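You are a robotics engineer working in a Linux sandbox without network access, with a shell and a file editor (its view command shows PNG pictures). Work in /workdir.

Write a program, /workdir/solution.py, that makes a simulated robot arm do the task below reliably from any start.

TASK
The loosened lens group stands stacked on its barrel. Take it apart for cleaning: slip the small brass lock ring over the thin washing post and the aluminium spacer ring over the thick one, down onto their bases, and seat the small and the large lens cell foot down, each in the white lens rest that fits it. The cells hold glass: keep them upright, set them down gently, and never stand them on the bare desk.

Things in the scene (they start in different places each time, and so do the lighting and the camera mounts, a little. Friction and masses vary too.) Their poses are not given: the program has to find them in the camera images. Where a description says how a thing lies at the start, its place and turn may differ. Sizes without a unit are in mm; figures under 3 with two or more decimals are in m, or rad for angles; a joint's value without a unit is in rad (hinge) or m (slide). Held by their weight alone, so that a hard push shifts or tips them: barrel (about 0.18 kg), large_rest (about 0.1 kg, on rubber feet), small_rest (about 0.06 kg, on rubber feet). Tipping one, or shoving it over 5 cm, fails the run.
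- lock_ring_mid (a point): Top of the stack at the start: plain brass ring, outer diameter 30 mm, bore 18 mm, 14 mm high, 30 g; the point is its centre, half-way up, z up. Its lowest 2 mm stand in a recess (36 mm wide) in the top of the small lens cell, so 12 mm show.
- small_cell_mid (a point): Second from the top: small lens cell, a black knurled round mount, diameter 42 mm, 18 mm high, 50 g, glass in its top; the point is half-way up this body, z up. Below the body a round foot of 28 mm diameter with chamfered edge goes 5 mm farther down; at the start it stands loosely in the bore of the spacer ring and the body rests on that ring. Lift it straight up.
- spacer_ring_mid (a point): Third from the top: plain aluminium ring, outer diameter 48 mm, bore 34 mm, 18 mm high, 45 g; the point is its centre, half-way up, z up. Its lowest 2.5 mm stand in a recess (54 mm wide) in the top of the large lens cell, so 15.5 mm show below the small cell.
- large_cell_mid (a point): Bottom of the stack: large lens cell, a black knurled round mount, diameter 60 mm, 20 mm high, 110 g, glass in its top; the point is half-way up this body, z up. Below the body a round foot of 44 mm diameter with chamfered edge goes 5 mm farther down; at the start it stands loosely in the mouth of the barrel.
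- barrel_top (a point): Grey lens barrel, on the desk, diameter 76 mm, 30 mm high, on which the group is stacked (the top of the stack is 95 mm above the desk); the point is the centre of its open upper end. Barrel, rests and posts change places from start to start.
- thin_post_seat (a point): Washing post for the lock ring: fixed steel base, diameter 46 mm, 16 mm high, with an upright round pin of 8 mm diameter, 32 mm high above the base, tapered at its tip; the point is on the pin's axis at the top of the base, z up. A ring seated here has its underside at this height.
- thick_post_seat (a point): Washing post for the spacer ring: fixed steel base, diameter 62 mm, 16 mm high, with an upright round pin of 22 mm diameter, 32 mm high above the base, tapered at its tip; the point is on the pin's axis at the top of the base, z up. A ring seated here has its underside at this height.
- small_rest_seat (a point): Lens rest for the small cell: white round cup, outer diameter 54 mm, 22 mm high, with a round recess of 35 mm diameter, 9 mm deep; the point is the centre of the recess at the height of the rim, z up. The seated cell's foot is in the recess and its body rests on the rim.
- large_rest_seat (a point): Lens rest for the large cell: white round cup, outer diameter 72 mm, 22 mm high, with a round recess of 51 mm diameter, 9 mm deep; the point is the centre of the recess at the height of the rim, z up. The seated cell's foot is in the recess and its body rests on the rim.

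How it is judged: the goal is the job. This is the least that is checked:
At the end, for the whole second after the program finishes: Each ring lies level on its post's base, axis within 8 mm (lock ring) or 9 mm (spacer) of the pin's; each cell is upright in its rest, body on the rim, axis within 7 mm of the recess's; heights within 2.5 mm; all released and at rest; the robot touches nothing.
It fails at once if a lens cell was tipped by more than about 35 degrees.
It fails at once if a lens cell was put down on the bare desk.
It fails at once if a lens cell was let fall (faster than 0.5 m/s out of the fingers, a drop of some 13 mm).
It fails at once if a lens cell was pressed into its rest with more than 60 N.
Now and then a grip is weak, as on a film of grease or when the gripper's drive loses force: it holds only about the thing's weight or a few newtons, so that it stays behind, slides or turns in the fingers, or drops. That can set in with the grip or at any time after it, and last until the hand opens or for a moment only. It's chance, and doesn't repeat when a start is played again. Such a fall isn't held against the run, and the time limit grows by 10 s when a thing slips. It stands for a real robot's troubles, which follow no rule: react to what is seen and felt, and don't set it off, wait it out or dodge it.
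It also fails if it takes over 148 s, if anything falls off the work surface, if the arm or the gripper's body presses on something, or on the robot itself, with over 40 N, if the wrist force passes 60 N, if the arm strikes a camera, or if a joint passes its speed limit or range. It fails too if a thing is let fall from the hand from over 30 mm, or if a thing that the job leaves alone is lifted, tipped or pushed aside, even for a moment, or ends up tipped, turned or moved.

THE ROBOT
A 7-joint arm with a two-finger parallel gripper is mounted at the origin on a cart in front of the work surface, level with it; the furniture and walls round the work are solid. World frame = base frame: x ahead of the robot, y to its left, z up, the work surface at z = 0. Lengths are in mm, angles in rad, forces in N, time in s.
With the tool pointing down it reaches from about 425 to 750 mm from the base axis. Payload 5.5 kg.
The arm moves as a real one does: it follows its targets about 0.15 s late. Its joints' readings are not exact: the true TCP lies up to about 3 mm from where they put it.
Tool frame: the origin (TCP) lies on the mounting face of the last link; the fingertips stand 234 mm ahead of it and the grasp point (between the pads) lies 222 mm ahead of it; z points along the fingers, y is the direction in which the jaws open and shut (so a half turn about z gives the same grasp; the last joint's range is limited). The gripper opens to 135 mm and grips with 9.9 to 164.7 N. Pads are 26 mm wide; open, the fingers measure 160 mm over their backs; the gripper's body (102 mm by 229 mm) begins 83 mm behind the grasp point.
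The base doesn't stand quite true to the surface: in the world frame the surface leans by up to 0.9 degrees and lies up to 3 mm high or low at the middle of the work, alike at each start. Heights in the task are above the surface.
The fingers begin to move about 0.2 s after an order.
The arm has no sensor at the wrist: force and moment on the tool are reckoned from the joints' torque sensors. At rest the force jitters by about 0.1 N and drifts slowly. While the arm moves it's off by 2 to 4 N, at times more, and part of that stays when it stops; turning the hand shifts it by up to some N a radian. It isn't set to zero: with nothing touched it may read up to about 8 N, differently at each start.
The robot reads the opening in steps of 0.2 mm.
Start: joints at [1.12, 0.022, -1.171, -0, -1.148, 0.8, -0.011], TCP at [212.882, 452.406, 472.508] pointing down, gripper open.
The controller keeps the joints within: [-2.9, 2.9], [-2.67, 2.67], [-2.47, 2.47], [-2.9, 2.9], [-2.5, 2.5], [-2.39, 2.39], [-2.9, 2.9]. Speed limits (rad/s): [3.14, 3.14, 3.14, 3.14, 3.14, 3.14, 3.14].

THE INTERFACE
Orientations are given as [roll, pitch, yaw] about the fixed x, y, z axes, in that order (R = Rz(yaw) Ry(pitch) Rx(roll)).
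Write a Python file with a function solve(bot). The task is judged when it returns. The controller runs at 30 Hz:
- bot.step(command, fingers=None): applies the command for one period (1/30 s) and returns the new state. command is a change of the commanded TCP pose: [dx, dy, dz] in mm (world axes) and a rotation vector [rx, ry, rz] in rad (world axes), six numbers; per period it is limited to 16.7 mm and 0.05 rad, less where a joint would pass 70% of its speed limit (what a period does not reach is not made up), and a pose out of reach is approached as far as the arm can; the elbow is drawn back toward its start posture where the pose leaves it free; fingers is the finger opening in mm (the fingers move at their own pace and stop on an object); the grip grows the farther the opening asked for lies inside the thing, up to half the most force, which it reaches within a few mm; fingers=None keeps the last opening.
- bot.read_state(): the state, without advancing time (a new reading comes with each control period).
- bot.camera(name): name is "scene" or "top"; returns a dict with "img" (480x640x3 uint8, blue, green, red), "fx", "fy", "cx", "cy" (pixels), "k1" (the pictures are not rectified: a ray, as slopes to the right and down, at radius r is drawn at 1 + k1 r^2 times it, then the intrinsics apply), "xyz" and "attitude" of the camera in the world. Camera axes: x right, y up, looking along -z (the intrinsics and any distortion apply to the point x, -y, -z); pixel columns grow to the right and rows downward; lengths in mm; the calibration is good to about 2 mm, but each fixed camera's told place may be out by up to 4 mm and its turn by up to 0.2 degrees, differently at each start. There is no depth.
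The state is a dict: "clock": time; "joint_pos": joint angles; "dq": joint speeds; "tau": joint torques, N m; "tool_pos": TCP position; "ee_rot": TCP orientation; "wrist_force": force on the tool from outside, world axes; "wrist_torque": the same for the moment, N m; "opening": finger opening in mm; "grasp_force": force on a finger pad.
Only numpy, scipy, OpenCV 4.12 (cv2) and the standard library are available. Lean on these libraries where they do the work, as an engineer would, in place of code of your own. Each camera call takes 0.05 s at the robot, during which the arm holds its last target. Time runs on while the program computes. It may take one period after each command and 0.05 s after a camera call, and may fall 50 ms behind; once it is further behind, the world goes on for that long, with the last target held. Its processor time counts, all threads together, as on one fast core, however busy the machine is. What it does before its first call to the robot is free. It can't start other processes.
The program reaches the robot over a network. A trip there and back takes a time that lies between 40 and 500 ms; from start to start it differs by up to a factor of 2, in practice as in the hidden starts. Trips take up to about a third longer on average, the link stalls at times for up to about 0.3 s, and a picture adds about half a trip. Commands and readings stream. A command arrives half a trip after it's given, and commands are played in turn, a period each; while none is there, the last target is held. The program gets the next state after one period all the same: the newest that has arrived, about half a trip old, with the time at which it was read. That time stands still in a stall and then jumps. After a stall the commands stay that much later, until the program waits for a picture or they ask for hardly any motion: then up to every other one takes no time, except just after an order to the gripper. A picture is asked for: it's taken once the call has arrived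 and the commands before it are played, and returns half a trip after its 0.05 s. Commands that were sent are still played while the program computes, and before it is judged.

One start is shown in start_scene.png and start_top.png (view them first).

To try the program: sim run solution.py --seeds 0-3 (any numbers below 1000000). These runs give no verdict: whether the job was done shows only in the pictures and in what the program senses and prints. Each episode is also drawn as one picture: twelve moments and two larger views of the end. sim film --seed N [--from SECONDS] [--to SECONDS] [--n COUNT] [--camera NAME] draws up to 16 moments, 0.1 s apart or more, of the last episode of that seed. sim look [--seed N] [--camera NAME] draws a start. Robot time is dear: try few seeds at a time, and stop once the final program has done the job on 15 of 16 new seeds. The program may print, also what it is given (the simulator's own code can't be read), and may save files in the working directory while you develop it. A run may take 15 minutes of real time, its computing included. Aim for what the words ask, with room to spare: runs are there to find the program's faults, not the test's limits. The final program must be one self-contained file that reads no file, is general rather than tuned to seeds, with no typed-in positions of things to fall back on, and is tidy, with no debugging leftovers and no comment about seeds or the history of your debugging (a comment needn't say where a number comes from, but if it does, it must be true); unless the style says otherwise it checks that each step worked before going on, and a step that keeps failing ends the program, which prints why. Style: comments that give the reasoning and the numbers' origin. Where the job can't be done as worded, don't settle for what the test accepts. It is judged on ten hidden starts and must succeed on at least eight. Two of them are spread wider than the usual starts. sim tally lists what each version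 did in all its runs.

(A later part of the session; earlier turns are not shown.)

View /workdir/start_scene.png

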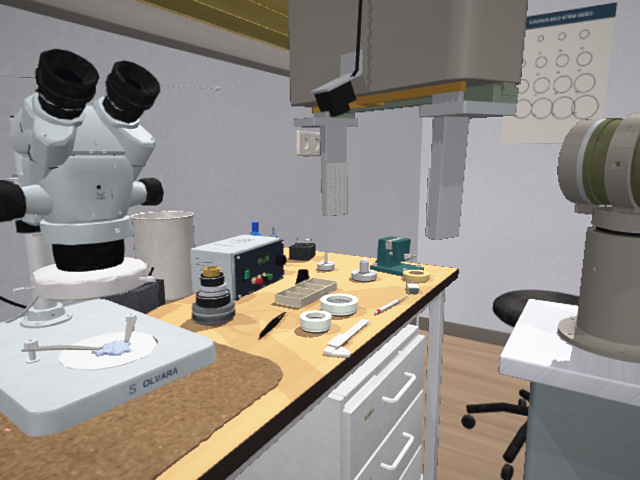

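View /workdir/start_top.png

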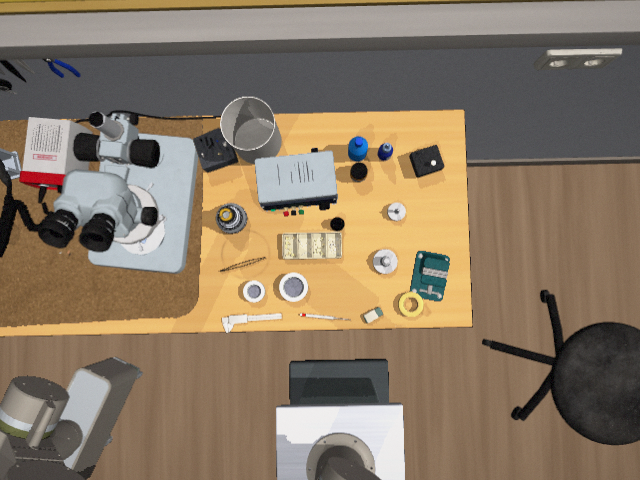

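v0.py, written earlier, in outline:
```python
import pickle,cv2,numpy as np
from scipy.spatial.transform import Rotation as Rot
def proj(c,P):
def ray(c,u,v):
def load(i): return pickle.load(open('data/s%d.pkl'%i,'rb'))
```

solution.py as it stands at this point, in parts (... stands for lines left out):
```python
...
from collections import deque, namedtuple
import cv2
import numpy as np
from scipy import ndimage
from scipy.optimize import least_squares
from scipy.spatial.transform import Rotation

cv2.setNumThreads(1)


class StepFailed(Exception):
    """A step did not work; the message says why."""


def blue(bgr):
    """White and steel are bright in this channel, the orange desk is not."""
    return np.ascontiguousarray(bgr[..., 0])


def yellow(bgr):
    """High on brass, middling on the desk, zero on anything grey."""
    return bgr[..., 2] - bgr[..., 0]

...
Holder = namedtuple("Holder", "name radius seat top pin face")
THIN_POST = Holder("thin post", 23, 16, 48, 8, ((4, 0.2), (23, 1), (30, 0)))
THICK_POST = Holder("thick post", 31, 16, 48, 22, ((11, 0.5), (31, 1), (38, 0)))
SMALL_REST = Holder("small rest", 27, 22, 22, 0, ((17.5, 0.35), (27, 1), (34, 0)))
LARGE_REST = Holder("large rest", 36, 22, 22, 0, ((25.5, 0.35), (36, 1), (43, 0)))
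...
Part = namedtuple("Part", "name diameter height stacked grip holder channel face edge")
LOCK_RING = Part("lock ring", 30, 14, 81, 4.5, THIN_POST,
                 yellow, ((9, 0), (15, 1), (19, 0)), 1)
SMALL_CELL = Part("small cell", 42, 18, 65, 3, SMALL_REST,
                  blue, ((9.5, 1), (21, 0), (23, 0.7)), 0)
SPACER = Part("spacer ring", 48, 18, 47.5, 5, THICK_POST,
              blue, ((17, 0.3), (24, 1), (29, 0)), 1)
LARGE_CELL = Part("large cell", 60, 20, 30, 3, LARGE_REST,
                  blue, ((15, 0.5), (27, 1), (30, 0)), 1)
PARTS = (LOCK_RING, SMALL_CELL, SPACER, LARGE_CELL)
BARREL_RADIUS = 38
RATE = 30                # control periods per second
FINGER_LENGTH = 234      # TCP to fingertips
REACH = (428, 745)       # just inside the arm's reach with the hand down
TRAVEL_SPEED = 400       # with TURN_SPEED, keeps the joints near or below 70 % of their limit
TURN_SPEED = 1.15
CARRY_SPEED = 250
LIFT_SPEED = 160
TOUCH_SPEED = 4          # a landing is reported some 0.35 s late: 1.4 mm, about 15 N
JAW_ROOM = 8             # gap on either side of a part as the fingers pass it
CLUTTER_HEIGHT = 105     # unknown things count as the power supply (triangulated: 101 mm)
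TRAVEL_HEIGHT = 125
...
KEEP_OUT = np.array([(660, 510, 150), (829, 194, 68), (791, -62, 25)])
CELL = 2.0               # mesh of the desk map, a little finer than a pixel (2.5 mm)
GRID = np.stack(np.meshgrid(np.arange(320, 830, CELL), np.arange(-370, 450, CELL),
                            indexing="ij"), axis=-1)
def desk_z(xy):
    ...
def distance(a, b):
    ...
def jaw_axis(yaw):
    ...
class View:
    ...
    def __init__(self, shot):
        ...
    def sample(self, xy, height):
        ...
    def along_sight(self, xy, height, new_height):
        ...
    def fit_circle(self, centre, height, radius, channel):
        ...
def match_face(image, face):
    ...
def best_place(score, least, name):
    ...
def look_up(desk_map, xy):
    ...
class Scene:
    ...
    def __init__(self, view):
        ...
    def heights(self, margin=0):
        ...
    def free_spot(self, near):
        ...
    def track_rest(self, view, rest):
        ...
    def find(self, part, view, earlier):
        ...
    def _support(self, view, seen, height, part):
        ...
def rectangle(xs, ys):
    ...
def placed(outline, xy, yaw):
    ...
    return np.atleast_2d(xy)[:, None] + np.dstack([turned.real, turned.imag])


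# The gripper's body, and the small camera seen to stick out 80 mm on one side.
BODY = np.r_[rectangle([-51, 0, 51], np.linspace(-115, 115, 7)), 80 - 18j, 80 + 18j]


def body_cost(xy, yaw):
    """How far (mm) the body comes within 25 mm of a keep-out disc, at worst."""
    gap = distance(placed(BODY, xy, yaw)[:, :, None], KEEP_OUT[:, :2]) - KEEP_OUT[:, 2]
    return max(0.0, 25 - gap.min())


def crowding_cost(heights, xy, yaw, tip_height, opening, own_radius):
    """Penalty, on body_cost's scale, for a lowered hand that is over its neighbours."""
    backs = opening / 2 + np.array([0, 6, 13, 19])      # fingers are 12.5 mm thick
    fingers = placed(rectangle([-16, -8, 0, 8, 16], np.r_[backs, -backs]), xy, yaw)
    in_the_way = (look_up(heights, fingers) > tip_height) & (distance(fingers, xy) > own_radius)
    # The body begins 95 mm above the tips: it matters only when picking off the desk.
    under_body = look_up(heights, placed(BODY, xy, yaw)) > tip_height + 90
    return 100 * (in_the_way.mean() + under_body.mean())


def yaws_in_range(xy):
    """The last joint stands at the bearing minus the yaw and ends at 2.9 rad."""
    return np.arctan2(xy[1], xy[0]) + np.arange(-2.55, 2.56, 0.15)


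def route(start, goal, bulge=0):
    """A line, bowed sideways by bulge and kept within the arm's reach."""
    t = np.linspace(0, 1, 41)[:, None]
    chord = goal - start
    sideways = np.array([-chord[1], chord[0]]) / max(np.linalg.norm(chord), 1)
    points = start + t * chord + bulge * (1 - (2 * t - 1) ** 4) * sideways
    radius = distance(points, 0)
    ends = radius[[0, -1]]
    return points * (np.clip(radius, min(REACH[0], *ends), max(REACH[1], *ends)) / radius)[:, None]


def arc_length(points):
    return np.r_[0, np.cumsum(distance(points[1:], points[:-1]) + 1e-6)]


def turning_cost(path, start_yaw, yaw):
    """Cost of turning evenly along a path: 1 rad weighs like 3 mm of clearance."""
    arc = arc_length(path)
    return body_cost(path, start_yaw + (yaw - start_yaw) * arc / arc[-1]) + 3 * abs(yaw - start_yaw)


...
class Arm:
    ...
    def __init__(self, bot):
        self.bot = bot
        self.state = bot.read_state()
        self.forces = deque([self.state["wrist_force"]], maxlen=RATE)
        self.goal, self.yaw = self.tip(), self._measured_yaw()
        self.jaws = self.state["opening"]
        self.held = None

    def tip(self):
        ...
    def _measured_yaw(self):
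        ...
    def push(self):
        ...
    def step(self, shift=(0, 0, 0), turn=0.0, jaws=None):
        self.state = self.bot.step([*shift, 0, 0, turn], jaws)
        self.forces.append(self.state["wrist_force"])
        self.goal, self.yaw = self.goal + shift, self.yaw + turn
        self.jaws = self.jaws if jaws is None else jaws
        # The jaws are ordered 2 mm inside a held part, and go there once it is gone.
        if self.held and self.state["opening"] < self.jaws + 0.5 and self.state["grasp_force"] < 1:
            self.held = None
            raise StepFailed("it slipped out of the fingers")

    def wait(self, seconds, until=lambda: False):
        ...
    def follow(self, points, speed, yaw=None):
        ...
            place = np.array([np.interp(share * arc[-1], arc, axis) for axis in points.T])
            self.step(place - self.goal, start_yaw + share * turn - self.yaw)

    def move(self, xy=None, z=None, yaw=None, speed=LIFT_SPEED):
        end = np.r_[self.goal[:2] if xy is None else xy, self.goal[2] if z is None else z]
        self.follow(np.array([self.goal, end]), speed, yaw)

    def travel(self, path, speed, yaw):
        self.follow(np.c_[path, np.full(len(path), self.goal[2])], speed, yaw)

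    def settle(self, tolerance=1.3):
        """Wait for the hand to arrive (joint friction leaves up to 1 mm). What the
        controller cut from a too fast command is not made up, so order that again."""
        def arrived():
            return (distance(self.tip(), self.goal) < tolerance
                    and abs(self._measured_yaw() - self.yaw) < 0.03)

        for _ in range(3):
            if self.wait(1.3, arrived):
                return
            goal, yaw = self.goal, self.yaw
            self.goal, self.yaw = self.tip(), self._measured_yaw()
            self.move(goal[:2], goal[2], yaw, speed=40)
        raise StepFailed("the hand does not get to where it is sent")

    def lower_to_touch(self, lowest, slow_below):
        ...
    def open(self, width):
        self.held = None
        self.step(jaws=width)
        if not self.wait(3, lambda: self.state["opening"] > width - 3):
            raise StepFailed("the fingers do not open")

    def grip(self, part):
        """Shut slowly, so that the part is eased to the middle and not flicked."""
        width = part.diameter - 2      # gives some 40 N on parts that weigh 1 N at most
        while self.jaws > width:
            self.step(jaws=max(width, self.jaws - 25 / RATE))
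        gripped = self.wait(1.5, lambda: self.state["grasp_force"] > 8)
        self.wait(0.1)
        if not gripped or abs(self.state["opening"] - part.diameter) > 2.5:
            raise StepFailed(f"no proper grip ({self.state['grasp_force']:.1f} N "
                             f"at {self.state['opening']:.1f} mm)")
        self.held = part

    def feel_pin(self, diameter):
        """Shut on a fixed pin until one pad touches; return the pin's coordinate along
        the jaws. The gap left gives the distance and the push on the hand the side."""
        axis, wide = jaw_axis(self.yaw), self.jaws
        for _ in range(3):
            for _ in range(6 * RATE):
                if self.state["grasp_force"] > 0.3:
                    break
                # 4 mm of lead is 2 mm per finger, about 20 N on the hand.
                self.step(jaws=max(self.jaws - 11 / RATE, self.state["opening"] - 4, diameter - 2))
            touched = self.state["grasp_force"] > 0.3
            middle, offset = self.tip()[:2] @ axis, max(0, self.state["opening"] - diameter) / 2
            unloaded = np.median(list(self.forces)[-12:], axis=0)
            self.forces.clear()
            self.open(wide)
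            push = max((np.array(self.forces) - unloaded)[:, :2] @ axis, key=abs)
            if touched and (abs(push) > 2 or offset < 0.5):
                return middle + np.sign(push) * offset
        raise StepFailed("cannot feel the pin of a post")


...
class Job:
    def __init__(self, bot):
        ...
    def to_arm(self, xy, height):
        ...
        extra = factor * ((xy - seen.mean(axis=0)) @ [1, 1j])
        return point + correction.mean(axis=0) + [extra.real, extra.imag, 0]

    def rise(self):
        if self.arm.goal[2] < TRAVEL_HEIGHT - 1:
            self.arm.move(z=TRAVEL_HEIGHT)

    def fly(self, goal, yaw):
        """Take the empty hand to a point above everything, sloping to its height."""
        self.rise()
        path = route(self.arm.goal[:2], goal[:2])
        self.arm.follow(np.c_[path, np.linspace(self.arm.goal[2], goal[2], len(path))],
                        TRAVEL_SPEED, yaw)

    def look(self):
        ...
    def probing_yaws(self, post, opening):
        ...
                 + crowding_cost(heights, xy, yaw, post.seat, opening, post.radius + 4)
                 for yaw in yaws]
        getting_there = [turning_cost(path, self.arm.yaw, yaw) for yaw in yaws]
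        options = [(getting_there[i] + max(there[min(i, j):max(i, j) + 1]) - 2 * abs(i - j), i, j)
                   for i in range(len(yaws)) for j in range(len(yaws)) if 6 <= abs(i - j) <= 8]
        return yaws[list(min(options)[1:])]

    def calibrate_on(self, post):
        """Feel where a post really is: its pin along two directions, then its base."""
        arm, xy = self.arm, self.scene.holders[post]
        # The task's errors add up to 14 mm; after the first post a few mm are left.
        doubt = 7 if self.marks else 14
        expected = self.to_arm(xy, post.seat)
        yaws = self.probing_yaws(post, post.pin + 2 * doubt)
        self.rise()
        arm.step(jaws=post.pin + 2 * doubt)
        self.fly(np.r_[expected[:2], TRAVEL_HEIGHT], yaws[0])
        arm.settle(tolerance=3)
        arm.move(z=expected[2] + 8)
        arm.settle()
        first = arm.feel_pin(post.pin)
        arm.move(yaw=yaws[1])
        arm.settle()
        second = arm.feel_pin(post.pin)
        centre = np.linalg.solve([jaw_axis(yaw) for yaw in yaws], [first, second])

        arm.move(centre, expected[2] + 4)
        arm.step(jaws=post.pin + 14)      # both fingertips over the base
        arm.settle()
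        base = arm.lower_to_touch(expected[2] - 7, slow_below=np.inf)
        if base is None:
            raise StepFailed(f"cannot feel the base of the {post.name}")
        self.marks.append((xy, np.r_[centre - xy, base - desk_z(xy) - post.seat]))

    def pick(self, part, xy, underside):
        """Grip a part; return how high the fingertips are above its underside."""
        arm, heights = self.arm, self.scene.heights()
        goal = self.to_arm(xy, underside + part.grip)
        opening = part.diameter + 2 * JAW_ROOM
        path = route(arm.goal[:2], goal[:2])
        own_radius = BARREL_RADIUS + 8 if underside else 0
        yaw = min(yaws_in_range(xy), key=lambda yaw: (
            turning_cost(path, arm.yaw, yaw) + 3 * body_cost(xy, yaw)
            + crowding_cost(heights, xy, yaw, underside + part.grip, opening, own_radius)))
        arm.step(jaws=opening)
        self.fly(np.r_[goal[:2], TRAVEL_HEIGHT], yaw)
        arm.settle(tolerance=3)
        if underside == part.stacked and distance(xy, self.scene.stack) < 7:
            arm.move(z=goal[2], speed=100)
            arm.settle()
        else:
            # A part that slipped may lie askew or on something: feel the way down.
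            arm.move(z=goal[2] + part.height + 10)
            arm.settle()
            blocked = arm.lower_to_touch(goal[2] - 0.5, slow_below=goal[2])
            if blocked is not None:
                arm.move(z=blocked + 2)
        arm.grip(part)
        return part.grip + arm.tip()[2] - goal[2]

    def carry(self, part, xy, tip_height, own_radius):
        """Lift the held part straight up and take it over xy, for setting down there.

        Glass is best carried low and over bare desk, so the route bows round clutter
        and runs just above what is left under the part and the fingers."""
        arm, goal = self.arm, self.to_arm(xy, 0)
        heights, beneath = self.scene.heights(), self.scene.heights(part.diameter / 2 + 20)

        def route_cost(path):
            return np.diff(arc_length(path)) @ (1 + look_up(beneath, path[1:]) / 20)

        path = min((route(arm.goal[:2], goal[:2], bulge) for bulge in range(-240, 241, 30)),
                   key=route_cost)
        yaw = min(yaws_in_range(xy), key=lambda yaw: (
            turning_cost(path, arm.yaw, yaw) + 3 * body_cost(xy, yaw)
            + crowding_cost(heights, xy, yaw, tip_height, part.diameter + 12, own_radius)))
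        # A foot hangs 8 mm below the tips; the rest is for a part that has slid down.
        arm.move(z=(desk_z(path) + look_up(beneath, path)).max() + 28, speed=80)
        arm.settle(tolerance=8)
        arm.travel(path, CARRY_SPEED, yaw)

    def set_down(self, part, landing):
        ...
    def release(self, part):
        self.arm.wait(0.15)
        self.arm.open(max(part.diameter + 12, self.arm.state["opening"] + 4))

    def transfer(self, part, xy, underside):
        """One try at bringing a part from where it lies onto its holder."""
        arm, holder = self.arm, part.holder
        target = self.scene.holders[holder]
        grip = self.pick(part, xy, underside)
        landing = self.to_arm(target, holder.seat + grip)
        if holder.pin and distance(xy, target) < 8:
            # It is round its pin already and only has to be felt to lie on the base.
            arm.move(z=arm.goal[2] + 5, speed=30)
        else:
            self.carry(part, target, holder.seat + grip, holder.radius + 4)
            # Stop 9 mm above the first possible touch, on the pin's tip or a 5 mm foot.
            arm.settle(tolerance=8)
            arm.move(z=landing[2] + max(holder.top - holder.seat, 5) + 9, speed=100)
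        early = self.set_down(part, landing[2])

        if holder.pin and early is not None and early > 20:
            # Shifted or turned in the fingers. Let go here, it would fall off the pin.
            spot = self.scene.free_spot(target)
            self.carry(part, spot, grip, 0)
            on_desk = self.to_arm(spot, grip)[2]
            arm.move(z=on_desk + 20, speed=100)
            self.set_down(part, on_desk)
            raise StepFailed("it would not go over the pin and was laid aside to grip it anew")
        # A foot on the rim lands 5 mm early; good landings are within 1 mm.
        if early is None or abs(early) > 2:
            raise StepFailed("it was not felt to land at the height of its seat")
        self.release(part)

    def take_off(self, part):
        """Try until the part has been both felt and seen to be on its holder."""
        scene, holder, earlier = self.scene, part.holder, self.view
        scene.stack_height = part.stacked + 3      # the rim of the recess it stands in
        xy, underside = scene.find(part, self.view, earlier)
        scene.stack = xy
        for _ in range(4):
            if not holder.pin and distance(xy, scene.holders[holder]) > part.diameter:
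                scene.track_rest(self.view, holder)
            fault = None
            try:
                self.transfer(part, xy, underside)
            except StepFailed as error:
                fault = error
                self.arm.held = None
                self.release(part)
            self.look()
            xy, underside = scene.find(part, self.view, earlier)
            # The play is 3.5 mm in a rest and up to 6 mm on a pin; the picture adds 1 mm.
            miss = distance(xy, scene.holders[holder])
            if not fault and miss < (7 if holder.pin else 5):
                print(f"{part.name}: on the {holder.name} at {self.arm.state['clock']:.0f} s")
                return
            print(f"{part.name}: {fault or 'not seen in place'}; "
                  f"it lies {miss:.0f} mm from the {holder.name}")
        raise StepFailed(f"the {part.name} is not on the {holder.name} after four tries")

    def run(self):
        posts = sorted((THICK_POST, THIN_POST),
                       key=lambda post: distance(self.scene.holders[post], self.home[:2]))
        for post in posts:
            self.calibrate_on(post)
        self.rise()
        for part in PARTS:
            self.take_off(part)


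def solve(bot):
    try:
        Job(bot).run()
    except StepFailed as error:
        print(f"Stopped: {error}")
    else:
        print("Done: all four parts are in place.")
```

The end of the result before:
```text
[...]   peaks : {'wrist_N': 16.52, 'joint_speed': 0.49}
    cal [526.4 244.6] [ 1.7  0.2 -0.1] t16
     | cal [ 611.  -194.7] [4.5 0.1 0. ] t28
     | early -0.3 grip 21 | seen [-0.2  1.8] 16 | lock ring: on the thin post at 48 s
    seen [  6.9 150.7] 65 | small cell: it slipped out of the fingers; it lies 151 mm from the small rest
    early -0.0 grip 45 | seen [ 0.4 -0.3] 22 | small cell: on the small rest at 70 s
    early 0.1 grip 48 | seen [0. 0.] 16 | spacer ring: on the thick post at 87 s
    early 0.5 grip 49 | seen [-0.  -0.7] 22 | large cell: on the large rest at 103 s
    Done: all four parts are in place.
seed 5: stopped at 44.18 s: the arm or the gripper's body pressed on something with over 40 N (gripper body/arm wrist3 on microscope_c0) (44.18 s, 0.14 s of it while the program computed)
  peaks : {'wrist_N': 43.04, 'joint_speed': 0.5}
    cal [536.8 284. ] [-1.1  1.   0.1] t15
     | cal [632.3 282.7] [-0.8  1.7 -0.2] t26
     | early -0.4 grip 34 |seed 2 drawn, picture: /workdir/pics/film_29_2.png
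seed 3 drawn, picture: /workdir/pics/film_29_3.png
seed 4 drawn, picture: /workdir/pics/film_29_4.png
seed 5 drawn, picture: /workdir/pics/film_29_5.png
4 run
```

```bash
cd /workdir; cat > dump.py <<'E'
import pickle,sys,numpy as np
np.set_printoptions(precision=1,suppress=True,linewidth=200)
L,P=pickle.load(open('runs/%s.pkl'%sys.argv[1],'rb'))
for l in [l for l in L if float(sys.argv[2])<l['clock']<float(sys.argv[3])][::int(sys.argv[4])]:
    print('%.2f'%l['clock'],l['tool_pos']-[0,0,234],'yaw %.2f'%(l['ee_rot'][2]%(2*np.pi)-np.pi),l['wrist_force'],l['wrist_torque'],'%.1f %.1f %.1f'%(l['g'],l['opening'],l['grasp_force']))
E
ls runs; python3 dump.py 5 42 45 2; python3 dump.py 5 0 42 30; python3 dump.py 4 51 55 4; sim film --seed 5 --from 42.5 --to 44.2 --n 6
```

View /workdir/pics/film_29_5.png

```text
12.pkl
13.pkl
2.pkl
3.pkl
4.pkl
5.pkl
6.pkl
7.pkl
42.03 [631.4 284.7  20.2] yaw -1.83 [ 2.8 -5.6  1.5] [-1.8 -0.6  1.3] 42.0 40.1 0.0
42.08 [631.4 284.7  20.2] yaw -1.83 [ 2.2 -5.9  0.6] [-1.8 -0.5  1.3] 42.0 41.4 0.0
42.17 [631.4 284.7  20.2] yaw -1.83 [ 2.4 -5.9  1.3] [-1.9 -0.5  1.3] 42.0 41.8 0.0
42.23 [631.4 284.7  20.2] yaw -1.83 [ 2.4 -5.9  1.1] [-1.9 -0.6  1.3] 42.0 42.0 0.0
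42.30 [631.4 284.7  20.2] yaw -1.83 [ 2.4 -6.   0.8] [-1.9 -0.6  1.3] 42.0 42.0 0.0
42.37 [631.5 284.7  20.3] yaw -1.83 [ 1.3 -6.5 -0.8] [-1.9 -0.4  1.3] 42.0 42.0 0.0
42.42 [632.2 285.   22.9] yaw -1.83 [ 3.5 -5.8 -1.7] [-1.8 -1.   1.3] 42.0 42.0 0.0
42.49 [632.1 285.   28.7] yaw -1.83 [ 1.1 -6.8 -2.3] [-2.  -0.5  1.4] 42.0 42.0 0.0
42.57 [631.7 284.8  39.6] yaw -1.83 [ 1.3 -6.2 -0.7] [-1.9 -0.5  1.3] 42.0 42.0 0.0
42.62 [631.9 284.8  50.1] yaw -1.83 [ 0.9 -6.3 -0.3] [-1.9 -0.3  1.3] 42.0 42.0 0.0
42.69 [632.  284.9  62.4] yaw -1.83 [ 1.3 -5.9 -0.1] [-1.8 -0.4  1.3] 42.0 42.0 0.0
42.77 [632.  284.9  75.6] yaw -1.83 [ 2.5 -5.8 -0.5] [-1.7 -0.9  1.3] 42.0 42.0 0.0
42.83 [631.9 284.9  86.9] yaw -1.83 [ 1.7 -5.6 -0.9] [-1.6 -0.8  1.2] 42.0 42.0 0.0
42.88 [631.8 284.8  95.2] yaw -1.83 [ 1.8 -6.3 -2. ] [-1.8 -1.   1.3] 42.0 42.0 0.0
42.97 [631.7 284.8 108.1] yaw -1.83 [ 1.6 -5.6 -0.6] [-1.6 -0.8  1.2] 42.0 42.0 0.0
43.03 [631.7 284.8 116.6] yaw -1.83 [ 1.8 -6.1  0.3] [-1.8 -0.7  1.3] 42.0 42.0 0.0
43.08 [631.7 284.7 120.9] yaw -1.83 [ 1.9 -5.8  0.8] [-1.8 -0.6  1.3] 42.0 42.0 0.0
43.16 [631.6 284.7 124.2] yaw -1.83 [ 1.6 -6.1 -0.6] [-1.7 -0.8  1.3] 42.0 42.0 0.0
43.23 [631.4 284.6 125.1] yaw -1.83 [ 1.2 -6.2 -1.5] [-1.7 -0.7  1.3] 42.0 42.0 0.0
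43.30 [630.8 284.4 126.7] yaw -1.82 [ 2.4 -5.9 -2.6] [-1.7 -0.9  1.3] 42.0 42.0 0.0
43.37 [628.1 284.1 129.9] yaw -1.80 [ 3.9 -6.1 -0.3] [-1.6 -1.   1.2] 42.0 42.0 0.0
43.42 [622.3 285.2 132.1] yaw -1.76 [ 2.2 -5.9 -0.8] [-1.5 -0.8  1.1] 42.0 42.0 0.0
43.50 [612.6 288.8 134.9] yaw -1.69 [ 2.9 -6.2 -0.2] [-1.8 -0.8  1.3] 42.0 42.0 0.0
43.56 [604.  292.4 137.4] yaw -1.63 [ 2.9 -4.3 -0.6] [-1.2 -0.9  1. ] 42.0 42.0 0.0
43.63 [592.3 297.3 140.7] yaw -1.55 [ 2.7 -6.6 -0.2] [-2.  -0.8  1.4] 42.0 42.0 0.0
43.69 [583.  301.1 143.3] yaw -1.48 [ 2.9 -6.4 -0. ] [-1.8 -0.8  1.3] 42.0 42.0 0.0
43.77 [571.  306.  146.6] yaw -1.40 [ 3.1 -5.  -0.8] [-1.4 -1.1  1.2] 42.0 42.0 0.0
43.83 [560.2 310.4 149.5] yaw -1.32 [ 2.9 -5.4 -0.2] [-1.6 -0.9  1.2] 42.0 42.0 0.0
43.90 [549.5 314.8 152.4] yaw -1.25 [ 2.8 -4.9  0.2] [-1.5 -0.8  1.1] 42.0 42.0 0.0
43.97 [538.8 319.1 155.3] yaw -1.17 [ 3.6 -4.8 -1.2] [-1.2 -1.2  1.1] 42.0 42.0 0.0
44.02 [529.4 323.  157.9] yaw -1.11 [ 3.4 -5.1 -0.2] [-1.5 -1.1  1.1] 42.0 42.0 0.0
44.10 [517.4 327.9 161.1] yaw -1.02 [ 4.4 -4.9 -1.2] [-1.2 -1.5  1.2] 42.0 42.0 0.0
0.12 [212.8 452.4 238. ] yaw 1.13 [-0.2 -1.3 -0.4] [-0.4  0.2 -0.3] 50.0 135.1 0.0
1.28 [400.4 353.2 174.2] yaw 0.84 [ 0.  -1.8 -1.3] [-0.5  0.  -0.3] 50.0 50.0 0.0
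2.30 [536.8 284.5 121.2] yaw 0.64 [ 0.9 -1.9  2.5] [-0.5 -0.4 -0.2] 50.0 50.0 0.0
3.30 [537.1 284.4  25.3] yaw 0.64 [ 1.8 -1.7 -0.4] [-0.5 -0.5 -0.2] 47.1 50.0 0.0
4.30 [537.1 284.4  24.6] yaw 0.64 [ 1.5 -2.2 -0.6] [-0.6 -0.3 -0.3] 37.4 41.0 0.0
5.30 [537.2 284.4  24.5] yaw 0.64 [ 1.9 -2.  -0.8] [-0.6 -0.4 -0.3] 27.6 31.2 0.0
6.30 [536.6 284.9  24.4] yaw 0.64 [-11.5  20.7   1.7] [ 5.   2.9 -0.4] 50.0 22.0 13.2
7.30 [537.  284.1  24.3] yaw 0.98 [-0.1 -2.2 -1.2] [-0.7  0.3 -0.4] 50.0 50.0 0.0
8.30 [536.9 284.1  24.4] yaw 1.54 [-1.  -2.1 -0.6] [-0.7  0.4 -0.2] 45.6 48.3 0.0
9.28 [537.  284.1  24.4] yaw 1.54 [-0.9 -2.  -0.7] [-0.7  0.4 -0.3] 36.7 40.5 0.0
10.29 [537.  284.2  24.9] yaw 1.54 [-0.8 -2.  -0.7] [-0.7  0.3 -0.3] 28.7 32.5 0.0
11.29 [536.9 284.1  24.8] yaw 1.54 [-5.6  1.1  1.1] [ 0.1  1.5 -0.3] 50.0 24.1 2.5
12.30 [537.2 284.2  24.9] yaw 1.54 [-1.3 -2.  -0.6] [-0.7  0.5 -0.2] 36.0 50.0 0.0
13.29 [536.  285.4  21.1] yaw 1.54 [-0.9 -2.8 -0.3] [-0.9  0.3 -0.4] 36.0 35.9 0.0
14.30 [535.8 285.3  17.5] yaw 1.54 [-0.3 -2.7 -0.6] [-0.9  0.2 -0.4] 36.0 35.9 0.0
15.26 [536.1 285.4  31.5] yaw 1.54 [-1.2 -1.5 -1.6] [-0.5  0.3 -0.2] 36.0 35.9 0.0
16.30 [557.  287.3 131. ] yaw 1.65 [-2.3 -2.2  0.2] [-0.7  0.5 -0.2] 22.0 22.4 0.0
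17.29 [631.2 284.  125.1] yaw 1.92 [-1.4 -2.4  3.2] [-0.7  0.5  0. ] 22.0 22.0 0.0
18.30 [631.5 284.1  24.9] yaw 1.92 [-0.8 -3.5 -0.5] [-1.2  0.3 -0.3] 19.4 22.0 0.0
19.30 [631.1 283.9  24. ] yaw 1.92 [-1.1 -3.  -0.1] [-1.   0.3 -0.2] 8.7 12.2 0.0
20.30 [631.4 284.   24.7] yaw 1.89 [-1.1 -3.3  0.2] [-1.   0.3 -0.2] 22.0 22.0 0.0
21.28 [631.3 283.9  24. ] yaw 1.03 [ 1.8 -2.6  0.7] [-0.8 -0.7 -0.6] 20.5 22.0 0.0
22.30 [631.3 283.9  24.5] yaw 1.02 [ 2.1 -1.9  0.2] [-0.6 -0.6 -0.4] 9.7 13.1 0.0
23.30 [631.3 284.   24.5] yaw 1.02 [ 1.6 -1.9  0.5] [-0.6 -0.6 -0.4] 22.0 21.7 0.0
24.28 [632.3 284.4  22. ] yaw 1.02 [ 1.  -3.5  0.1] [-1.1 -0.3 -0.7] 22.0 22.0 0.0
25.30 [631.9 284.2  18.1] yaw 1.02 [ 1.  -2.9 -0.7] [-0.9 -0.1 -0.6] 22.0 22.0 0.0
26.29 [631.6 284.9  15.8] yaw 1.02 [-1.4 -3.5  8.8] [-1.   0.6 -0.5] 22.0 22.0 4.6
27.29 [631.2 284.7 126.2] yaw 1.02 [ 1.2 -1.6 -2.2] [-0.6 -0.1 -0.4] 46.0 22.0 0.0
28.30 [516.7  27.1 128.4] yaw 1.02 [ 0.1 -1.5 -0.2] [-0.5  0.  -0.3] 46.0 46.0 0.0
29.29 [466.  -83.3 116.6] yaw 1.02 [ 0.8 -1.4  0.7] [-0.4 -0.4 -0.3] 46.0 46.0 0.0
30.30 [467.4 -83.8  90.3] yaw 1.02 [-0.5 -2.3  0.6] [-0.7  0.  -0.5] 35.2 42.9 0.0
31.30 [467.  -83.7  90. ] yaw 1.02 [ 0.4 -2.4  2.7] [-0.7 -0.1 -0.4] 28.0 28.9 34.4
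32.30 [440.3 -39.7 121.1] yaw 0.69 [ 0.6 -2.3 -0.4] [-0.7 -0.1 -0.4] 28.0 28.9 34.3
33.30 [468.3 139.2 120.8] yaw -0.45 [ 4.2 -2.9 -0.7] [-0.7 -1.2  0.7] 28.0 28.9 34.3
34.30 [576.8 269.4 122.2] yaw -1.50 [ 1.6 -5.5 -0.4] [-1.6 -0.7  1.1] 28.0 28.9 34.3
35.30 [631.5 284.4  93.3] yaw -1.83 [ 2.  -5.6 -1. ] [-1.6 -0.8  1.2] 28.0 28.9 34.3
36.30 [631.6 284.4  58.9] yaw -1.83 [ 2.7 -4.7 -0. ] [-1.4 -0.8  1.1] 28.0 28.9 34.3
37.19 [631.5 284.4  50. ] yaw -1.83 [ 2.1 -6.  -0.9] [-1.8 -0.8  1.3] 28.0 28.9 34.3
38.30 [631.6 284.4  42.2] yaw -1.83 [ 1.5 -5.8 -0.5] [-1.7 -0.5  1.2] 28.0 28.9 34.3
39.29 [631.4 284.3  33.7] yaw -1.83 [ 2.2 -6.3 -0.6] [-1.9 -0.7  1.4] 28.0 28.9 34.3
40.29 [631.4 284.4  25. ] yaw -1.83 [ 1.8 -6.2  0.2] [-1.9 -0.5  1.3] 28.0 28.9 34.3
41.30 [631.5 284.4  20.6] yaw -1.83 [ 2.4 -6.2  1.1] [-2.  -0.5  1.4] 28.0 28.9 34.3
51.02 [450.7  80.5  79.4] yaw 1.08 [-0.8 -0.4 -1.1] [-0.1  0.1  0.1] 58.0 58.0 0.0
51.15 [450.5  80.6  73. ] yaw 1.08 [-0.5  0.  -1.1] [-0.   0.1  0. ] 58.0 58.0 0.0
51.29 [450.5  80.6  71.6] yaw 1.08 [-0.4  0.5 -1. ] [0.  0.1 0. ] 56.3 58.0 0.0
51.42 [450.5  80.6  71.4] yaw 1.08 [-0.5  0.4 -0.8] [0.  0.1 0. ] 53.0 58.0 0.0
51.56 [450.6  80.7  71.3] yaw 1.08 [-0.6  0.3 -0.8] [0.  0.1 0. ] 49.7 57.8 0.0
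51.69 [450.6  80.6  71.2] yaw 1.08 [-0.5  0.3 -0.9] [0.  0.1 0. ] 46.3 55.3 0.0
51.83 [450.7  80.7  71.1] yaw 1.08 [-0.5  0.2 -0.7] [-0.   0.1  0. ] 43.0 52.3 0.0
51.96 [450.7  80.7  71.1] yaw 1.08 [-0.4  0.3 -0.6] [0.  0.1 0. ] 40.0 49.2 0.0
52.08 [450.8  80.7  71. ] yaw 1.08 [-0.4  0.3 -0.7] [-0.   0.1  0. ] 40.0 46.0 0.0
52.23 [450.8  80.7  71. ] yaw 1.08 [-0.7  0.4 -0.7] [0.  0.1 0. ] 40.0 42.6 0.0
52.36 [450.9  80.7  71. ] yaw 1.08 [-1.1  0.2  0.5] [-0.   0.2  0. ] 40.0 41.0 45.3
52.48 [450.9  80.7  70.9] yaw 1.08 [-0.9  0.2  0. ] [-0.   0.2  0. ] 40.0 41.8 7.1
52.62 [451.   80.7  70.8] yaw 1.08 [-0.8  0.1 -0.5] [-0.   0.2  0. ] 40.0 41.8 4.8
52.77 [450.4  80.6  70.8] yaw 1.08 [-0.6  0.2 -0.3] [0.  0.1 0. ] 40.0 41.8 4.8
52.88 [450.1  80.6  73.7] yaw 1.08 [-1.6  0.5 -2.2] [0.1 0.2 0.1] 40.0 41.8 4.8
53.01 [450.5  80.6  84.7] yaw 1.08 [-1.7 -0.8 -0.4] [-0.2  0.3  0.1] 40.0 40.7 0.7
53.15 [450.6  80.7  95.4] yaw 1.08 [-1.6 -0.1 -0.7] [-0.1  0.2  0.1] 40.0 40.1 0.0
53.29 [450.6  80.6  99.2] yaw 1.08 [-1.9  0.1 -0.5] [-0.   0.3  0.1] 54.0 40.1 0.0
53.42 [450.5  80.6  99.8] yaw 1.08 [-1.5 -0.1 -0.4] [-0.   0.2  0.1] 54.0 40.1 0.0
53.56 [450.5  80.6  99.9] yaw 1.08 [-1.7 -0.1 -0.1] [-0.   0.3  0.1] 54.0 43.3 0.0
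53.68 [450.5  80.6 100. ] yaw 1.08 [-1.6 -0.  -0.3] [-0.   0.2  0.1] 54.0 53.2 0.0
53.83 [450.4  80.6 100.1] yaw 1.08 [-1.7  0.1 -0.2] [-0.   0.3  0.1] 54.0 54.0 0.0
53.96 [450.5  80.6 100.9] yaw 1.08 [-1.2  0.1 -1.2] [-0.   0.2  0.1] 54.0 54.0 0.0
54.08 [450.4  80.6 107.9] yaw 1.08 [-2.4  0.1 -1.7] [-0.   0.3  0.1] 54.0 54.0 0.0
54.23 [450.5  80.6 120.9] yaw 1.08 [-2.   0.7  0.3] [0.  0.3 0.1] 54.0 54.0 0.0
54.34 [450.5  80.6 125. ] yaw 1.08 [-2.  -0.3 -0.5] [-0.1  0.3  0.1] 54.0 54.0 0.0
54.49 [446.7  86.3 128.9] yaw 1.08 [-0.2 -3.  -2.1] [-0.4  0.1  0.1] 54.0 54.0 0.0
54.62 [430.7 114.7 140.3] yaw 1.08 [-1.4 -2.1 -0.6] [-0.3  0.3  0.1] 54.0 54.0 0.0
54.76 [406.4 153.4 151.7] yaw 1.09 [-2.  -0.4  0.3] [-0.1  0.3  0.1] 54.0 54.0 0.0
54.90 [380.  198.7 161.4] yaw 1.09 [-2.9  0.1 -0.7] [-0.   0.4  0.2] 54.0 54.0 0.0
picture: /workdir/pics/part_0_5.png
```

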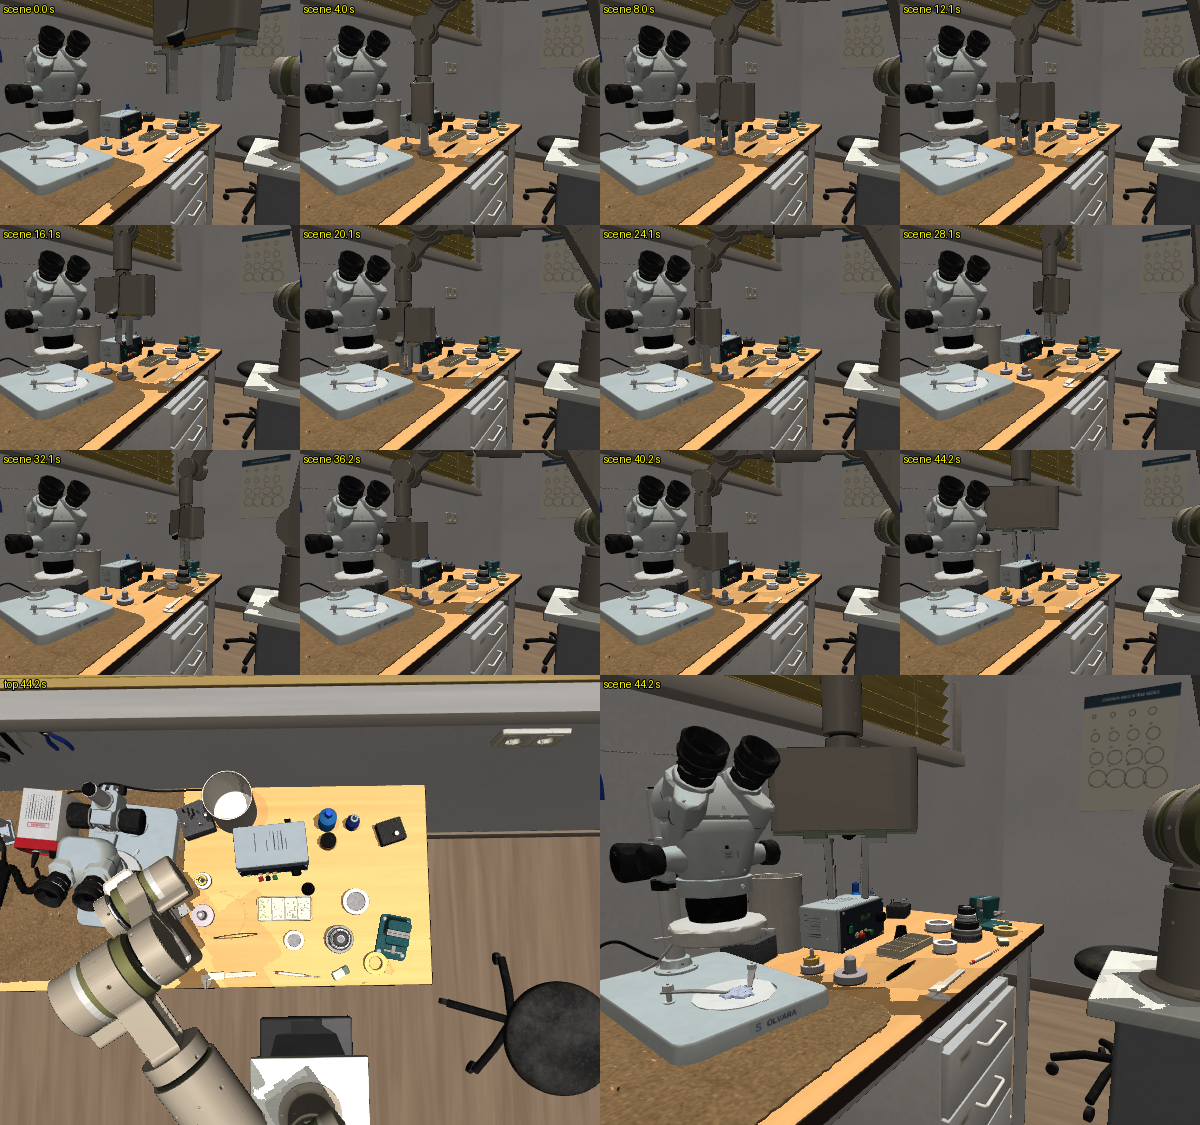

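```bash
cd /workdir; python3 - <<'E'
t=open('solution.py').read()
def rep(a,b):
    global t
    assert t.count(a)==1,a; t=t.replace(a,b)
def span(a,b,c):
    global t
    i=t.index(a); j=t.index(b,i); t=t[:i]+c+t[j:]
rep('''says why."""
''','''says why."""


class Mishap(StepFailed):
    """A failure with no part hanging in the fingers: safe to open them and try again."""
''')
rep('StepFailed("it slipped','Mishap("it slipped')
rep('StepFailed("it would not','Mishap("it would not')
rep('StepFailed("it was not felt','Mishap("it was not felt')
rep('''StepFailed(f"no proper grip ({self.state['grasp_force']:.1f} N "
                             f"''','''Mishap(f"no proper grip ({self.state['grasp_force']:.1f} N "
                         f"''')
rep('''            except StepFailed as error:
                fault = error
                self.arm.held = None
                self.release(part)
''','''            except Mishap as mishap:
                fault = mishap
            self.release(part)
''')
rep('''of its seat")
        self.release(part)
''','''of its seat")
''')
rep('''        self.arm.wait(0.15)
''','''        self.arm.held = None
        self.arm.wait(0.15)
''')
rep('''        self.held = None
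        self.step(jaws=width)''','''        self.step(jaws=width)''')
span("def body_cost","def crowding_cost",'''def body_cost(xy, yaw):
    """Penalty for the body's closest approach to a keep-out disc over a row of poses:
    none from 40 mm off, 160 at touching, which outweighs every other cost."""
    gap = distance(placed(BODY, xy, yaw)[:, :, None], KEEP_OUT[:, :2]) - KEEP_OUT[:, 2]
    return max(0.0, 40 - gap.min()) ** 2 / 10


''')
rep("Penalty, on body_cost's scale, for a lowered hand that is over its neighbours.","Penalty for a lowered hand that would come down on its neighbours.")
rep("return 100 * (in_the_way","return 200 * (in_the_way")
rep("def route(start, goal, bulge=0):","def route(start, goal, bulge):")
span("def turning_cost","\n# ------",'''def plan(start, start_yaw, goal, yaw_costs, toll=lambda points: 0):
    """The cheapest path and final yaw, for a hand that turns evenly along the way.

    yaw_costs rates each yaw at the goal; toll makes the way dearer at some places.
    100 mm of way, or the 0.3 rad that take as long, cost 1."""
    options = []
    for bulge in range(-240, 241, 40):
        path = route(start, goal, bulge)
        arc = arc_length(path)
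        way = np.sum(np.diff(arc) * (1 + toll(path[1:]))) / 100
        options += [(way + cost + abs(yaw - start_yaw) / 0.3, path, arc / arc[-1], yaw)
                    for yaw, cost in yaw_costs.items()]
    least, best = np.inf, None
    for cost, path, share, yaw in sorted(options, key=lambda option: option[0]):
        if cost >= least:
            break
        cost += body_cost(path, start_yaw + (yaw - start_yaw) * share)
        if cost < least:
            least, best = cost, (path, yaw)
    return best

''')
span("    def travel(self","    def settle","")
span("    def fly(self","    def calibrate_on",'''    def fly(self, goal, yaw_costs):
        """Take the empty hand to a point above the clutter, sloping to its height."""
        arm = self.arm
        self.rise()
        path, yaw = plan(arm.goal[:2], arm.yaw, goal[:2], yaw_costs)
        slope = np.linspace(arm.goal[2], goal[2], len(path))
        arm.follow(np.c_[path, slope], TRAVEL_SPEED, yaw)
        arm.settle(tolerance=3)

    def look(self):
        self.fly(self.home, {self.home_yaw: 0})
        self.view = View(self.bot.camera("top"))

    def yaw_costs(self, xy, tip_height, opening, own_radius):
        """Rate each yaw for working at a place, the turn back home included."""
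        heights = self.scene.heights()
        return {yaw: (body_cost(xy, yaw) + abs(yaw - self.home_yaw) / 0.3
                      + crowding_cost(heights, xy, yaw, tip_height, opening, own_radius))
                for yaw in yaws_in_range(xy)}

    def probing_turns(self, post, opening):
        """For each first yaw, the cost and the end of its best turn of 45 to 70 degrees.
        A wider turn fixes the pin better, but there is not always room for one."""
        rated = self.yaw_costs(self.scene.holders[post], post.seat, opening, post.radius + 4)
        yaws, costs = list(rated), list(rated.values())
        return {first: min((max(costs[min(i, j):max(i, j) + 1]) - 5 * abs(i - j), second)
                           for j, second in enumerate(yaws) if 5 <= abs(i - j) <= 8)
                for i, first in enumerate(yaws)}

''')
span("        yaws = self.probing_yaws","        arm.move(z=expected[2] + 8)",'''        turns = self.probing_turns(post, post.pin + 2 * doubt)
        arm.step(jaws=post.pin + 2 * doubt)
        self.fly(np.r_[expected[:2], TRAVEL_HEIGHT], {yaw: turns[yaw][0] for yaw in turns})
        chosen = min(turns, key=lambda yaw: abs(yaw - arm.yaw))
        yaws = chosen, turns[chosen][1]
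''')
rep('''- post.seat]))
''','''- post.seat]))
        self.rise()
''')
rep('''        self.rise()
        for part in PARTS''','''        for part in PARTS''')
span("        arm, heights = self.arm, self.scene.heights()\n        goal","        if underside == part.stacked",'''        arm, goal = self.arm, self.to_arm(xy, underside + part.grip)
        opening = part.diameter + 2 * JAW_ROOM
        own_radius = BARREL_RADIUS + 8 if underside else 0
        arm.step(jaws=opening)
        self.fly(np.r_[goal[:2], TRAVEL_HEIGHT],
                 self.yaw_costs(xy, underside + part.grip, opening, own_radius))
''')
span("        arm, goal = self.arm, self.to_arm(xy, 0)","        # A foot hangs",'''        arm, beneath = self.arm, self.scene.heights(part.diameter / 2 + 20)
        path, yaw = plan(arm.goal[:2], arm.yaw, self.to_arm(xy, 0)[:2],
                         self.yaw_costs(xy, tip_height, part.diameter + 12, own_radius),
                         toll=lambda points: look_up(beneath, points) / 20)
''')
rep("arm.travel(path, CARRY_SPEED, yaw)","arm.follow(np.c_[path, np.full(len(path), arm.goal[2])], CARRY_SPEED, yaw)\n        arm.settle(tolerance=8)")
rep('''            # Stop 9 mm above the first possible touch, on the pin's tip or a 5 mm foot.
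            arm.settle(tolerance=8)
            arm.move(z=landing[2] + max(holder.top - holder.seat, 5) + 9, speed=100)''','''            # Go fast only while even a part that has slid down cannot land or meet the pin.
            arm.move(z=landing[2] + holder.top - holder.seat + part.height - part.grip, speed=100)''')
rep('''                # 4 mm of lead is 2 mm per finger, about 20 N on the hand.
                self.step(jaws=max(self.jaws - 11 / RATE, self.state["opening"] - 4, diameter - 2))''','''                # Ordering at most 3 mm beyond the reading bounds the push on the pin.
                self.step(jaws=max(self.jaws - 11 / RATE, self.state["opening"] - 3, diameter - 2))''')
open('solution.py','w').write(t)
E
cat > offplan.py <<'E'
from solution import *; from v0 import load; import time
rng=np.random.default_rng(0); np.set_printoptions(precision=0,suppress=True)
j=Job.__new__(Job); j.scene=Scene(View(load(0)['top'][0])); j.home_yaw=1.13; home=np.array([213.,452])
free=ndimage.distance_transform_edt(j.scene.clutter<50)*2
def gap(p,y): return (distance(placed(BODY,p,y)[:,:,None],KEEP_OUT[:,:2])-KEEP_OUT[:,2]).min()
R=[];tm=0
for n in range(150):
    P=[]
    while len(P)<5:
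        p=rng.uniform([410,-270],[730,325])
        if 425<distance(p,0)<735 and look_up(free,p[None])[0]>55 and all(distance(p,q)>80 for q in P):P.append(p)
    j.scene.holders=dict(zip((THIN_POST,THICK_POST,SMALL_REST,LARGE_REST),P)); j.scene.stack=P[4]
    pos,yaw=home,1.13; G=[]
    def go(g,c,tag,**k):
        global pos,yaw,tm
        t=time.time(); path,y=plan(pos,yaw,g,c,**k); tm=max(tm,time.time()-t); a=arc_length(path); Y=yaw+(y-yaw)*a/a[-1]
        assert abs(np.arctan2(path[:,1],path[:,0])-Y).max()<2.8
        G.append((round(gap(path,Y)),tag,str(pos),str(g),round(yaw,1),round(y,1))); pos,yaw=g,y
    for h in (THIN_POST,THICK_POST):
        T=j.probing_turns(h,40); go(j.scene.holders[h],{y:T[y][0] for y in T},'cal'); y2=T[yaw][1]
        G.append((round(gap(np.tile(pos,(9,1)),np.linspace(yaw,y2,9))),'turn',str(pos))); yaw=y2
    for p in PARTS:
        go(P[4],j.yaw_costs(P[4],p.stacked,p.diameter+16,46),'pick'); x=j.scene.holders[p.holder]; b=j.scene.heights(45)
        go(x,j.yaw_costs(x,22,p.diameter+12,p.holder.radius+4),'carry',toll=lambda q:look_up(b,q)/20); go(home,{1.13:0},'home')
    R.append(min(G))
for r in sorted(R)[:16]: print(*r)
print(tm)
E
python3 offplan.py; python3 - <<'E'
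import pickle,numpy as np
from scipy.signal import find_peaks
for n in (2,3,4):
    L,P=pickle.load(open('/workdir/runs/%d.pkl'%n,'rb')); F=np.array([l['wrist_force'] for l in L]);F-=F[0];m=np.linalg.norm(F,axis=1)
    print(n,[(round(L[i]['clock']),F[i].round().astype(int).tolist()) for i in find_peaks(m,height=10,distance=30)[0]])
E
```

```text
-23 cal [588. 308.] [428. -16.] -1.3 -1.2
-23 turn [671. 258.]
-23 turn [682. 259.]
-16 turn [670. 273.]
-16 turn [670. 273.]
-13 turn [656. 248.]
-12 pick [612. 306.] [455. -85.] -1.3 -1.1
-12 turn [565. 312.]
-10 turn [667. 280.]
-8 cal [657. 262.] [487. 294.] 0.8 0.4
-8 pick [654. 302.] [ 488. -134.] -1.2 -1.0
-8 pick [662. 299.] [470. 281.] -2.0 -1.6
-4 cal [641. 294.] [449. -65.] -1.2 0.2
-4 pick [646. 242.] [ 678. -261.] 1.0 1.0
-4 turn [549. 311.]
-3 pick [599. 293.] [ 660. -134.] -1.3 -0.2
0.04534101486206055
2 [(6, [-27, 13, 18]), (12, [-9, -9, 4]), (21, [1, 10, -1]), (28, [-2, -1, 12]), (42, [-3, -1, 10]), (55, [-3, 0, 12]), (73, [-2, 0, 11]), (90, [-6, 3, 10])]
3 [(6, [-10, 24, 3]), (10, [6, 24, -8]), (13, [-3, -2, 14]), (19, [1, -8, -9]), (26, [-4, -1, 12]), (42, [9, -45, 5]), (56, [-3, -2, 10]), (73, [-4, 1, 15]), (89, [-4, -1, 17])]
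4 [(8, [11, -6, 1]), (13, [4, -10, 1]), (17, [-3, 2, 13]), (26, [13, 10, -8]), (28, [2, 5, 9]), (44, [1, 6, 17]), (66, [-3, 2, 16]), (84, [-2, 0, 10]), (100, [3, 2, 13])]
```

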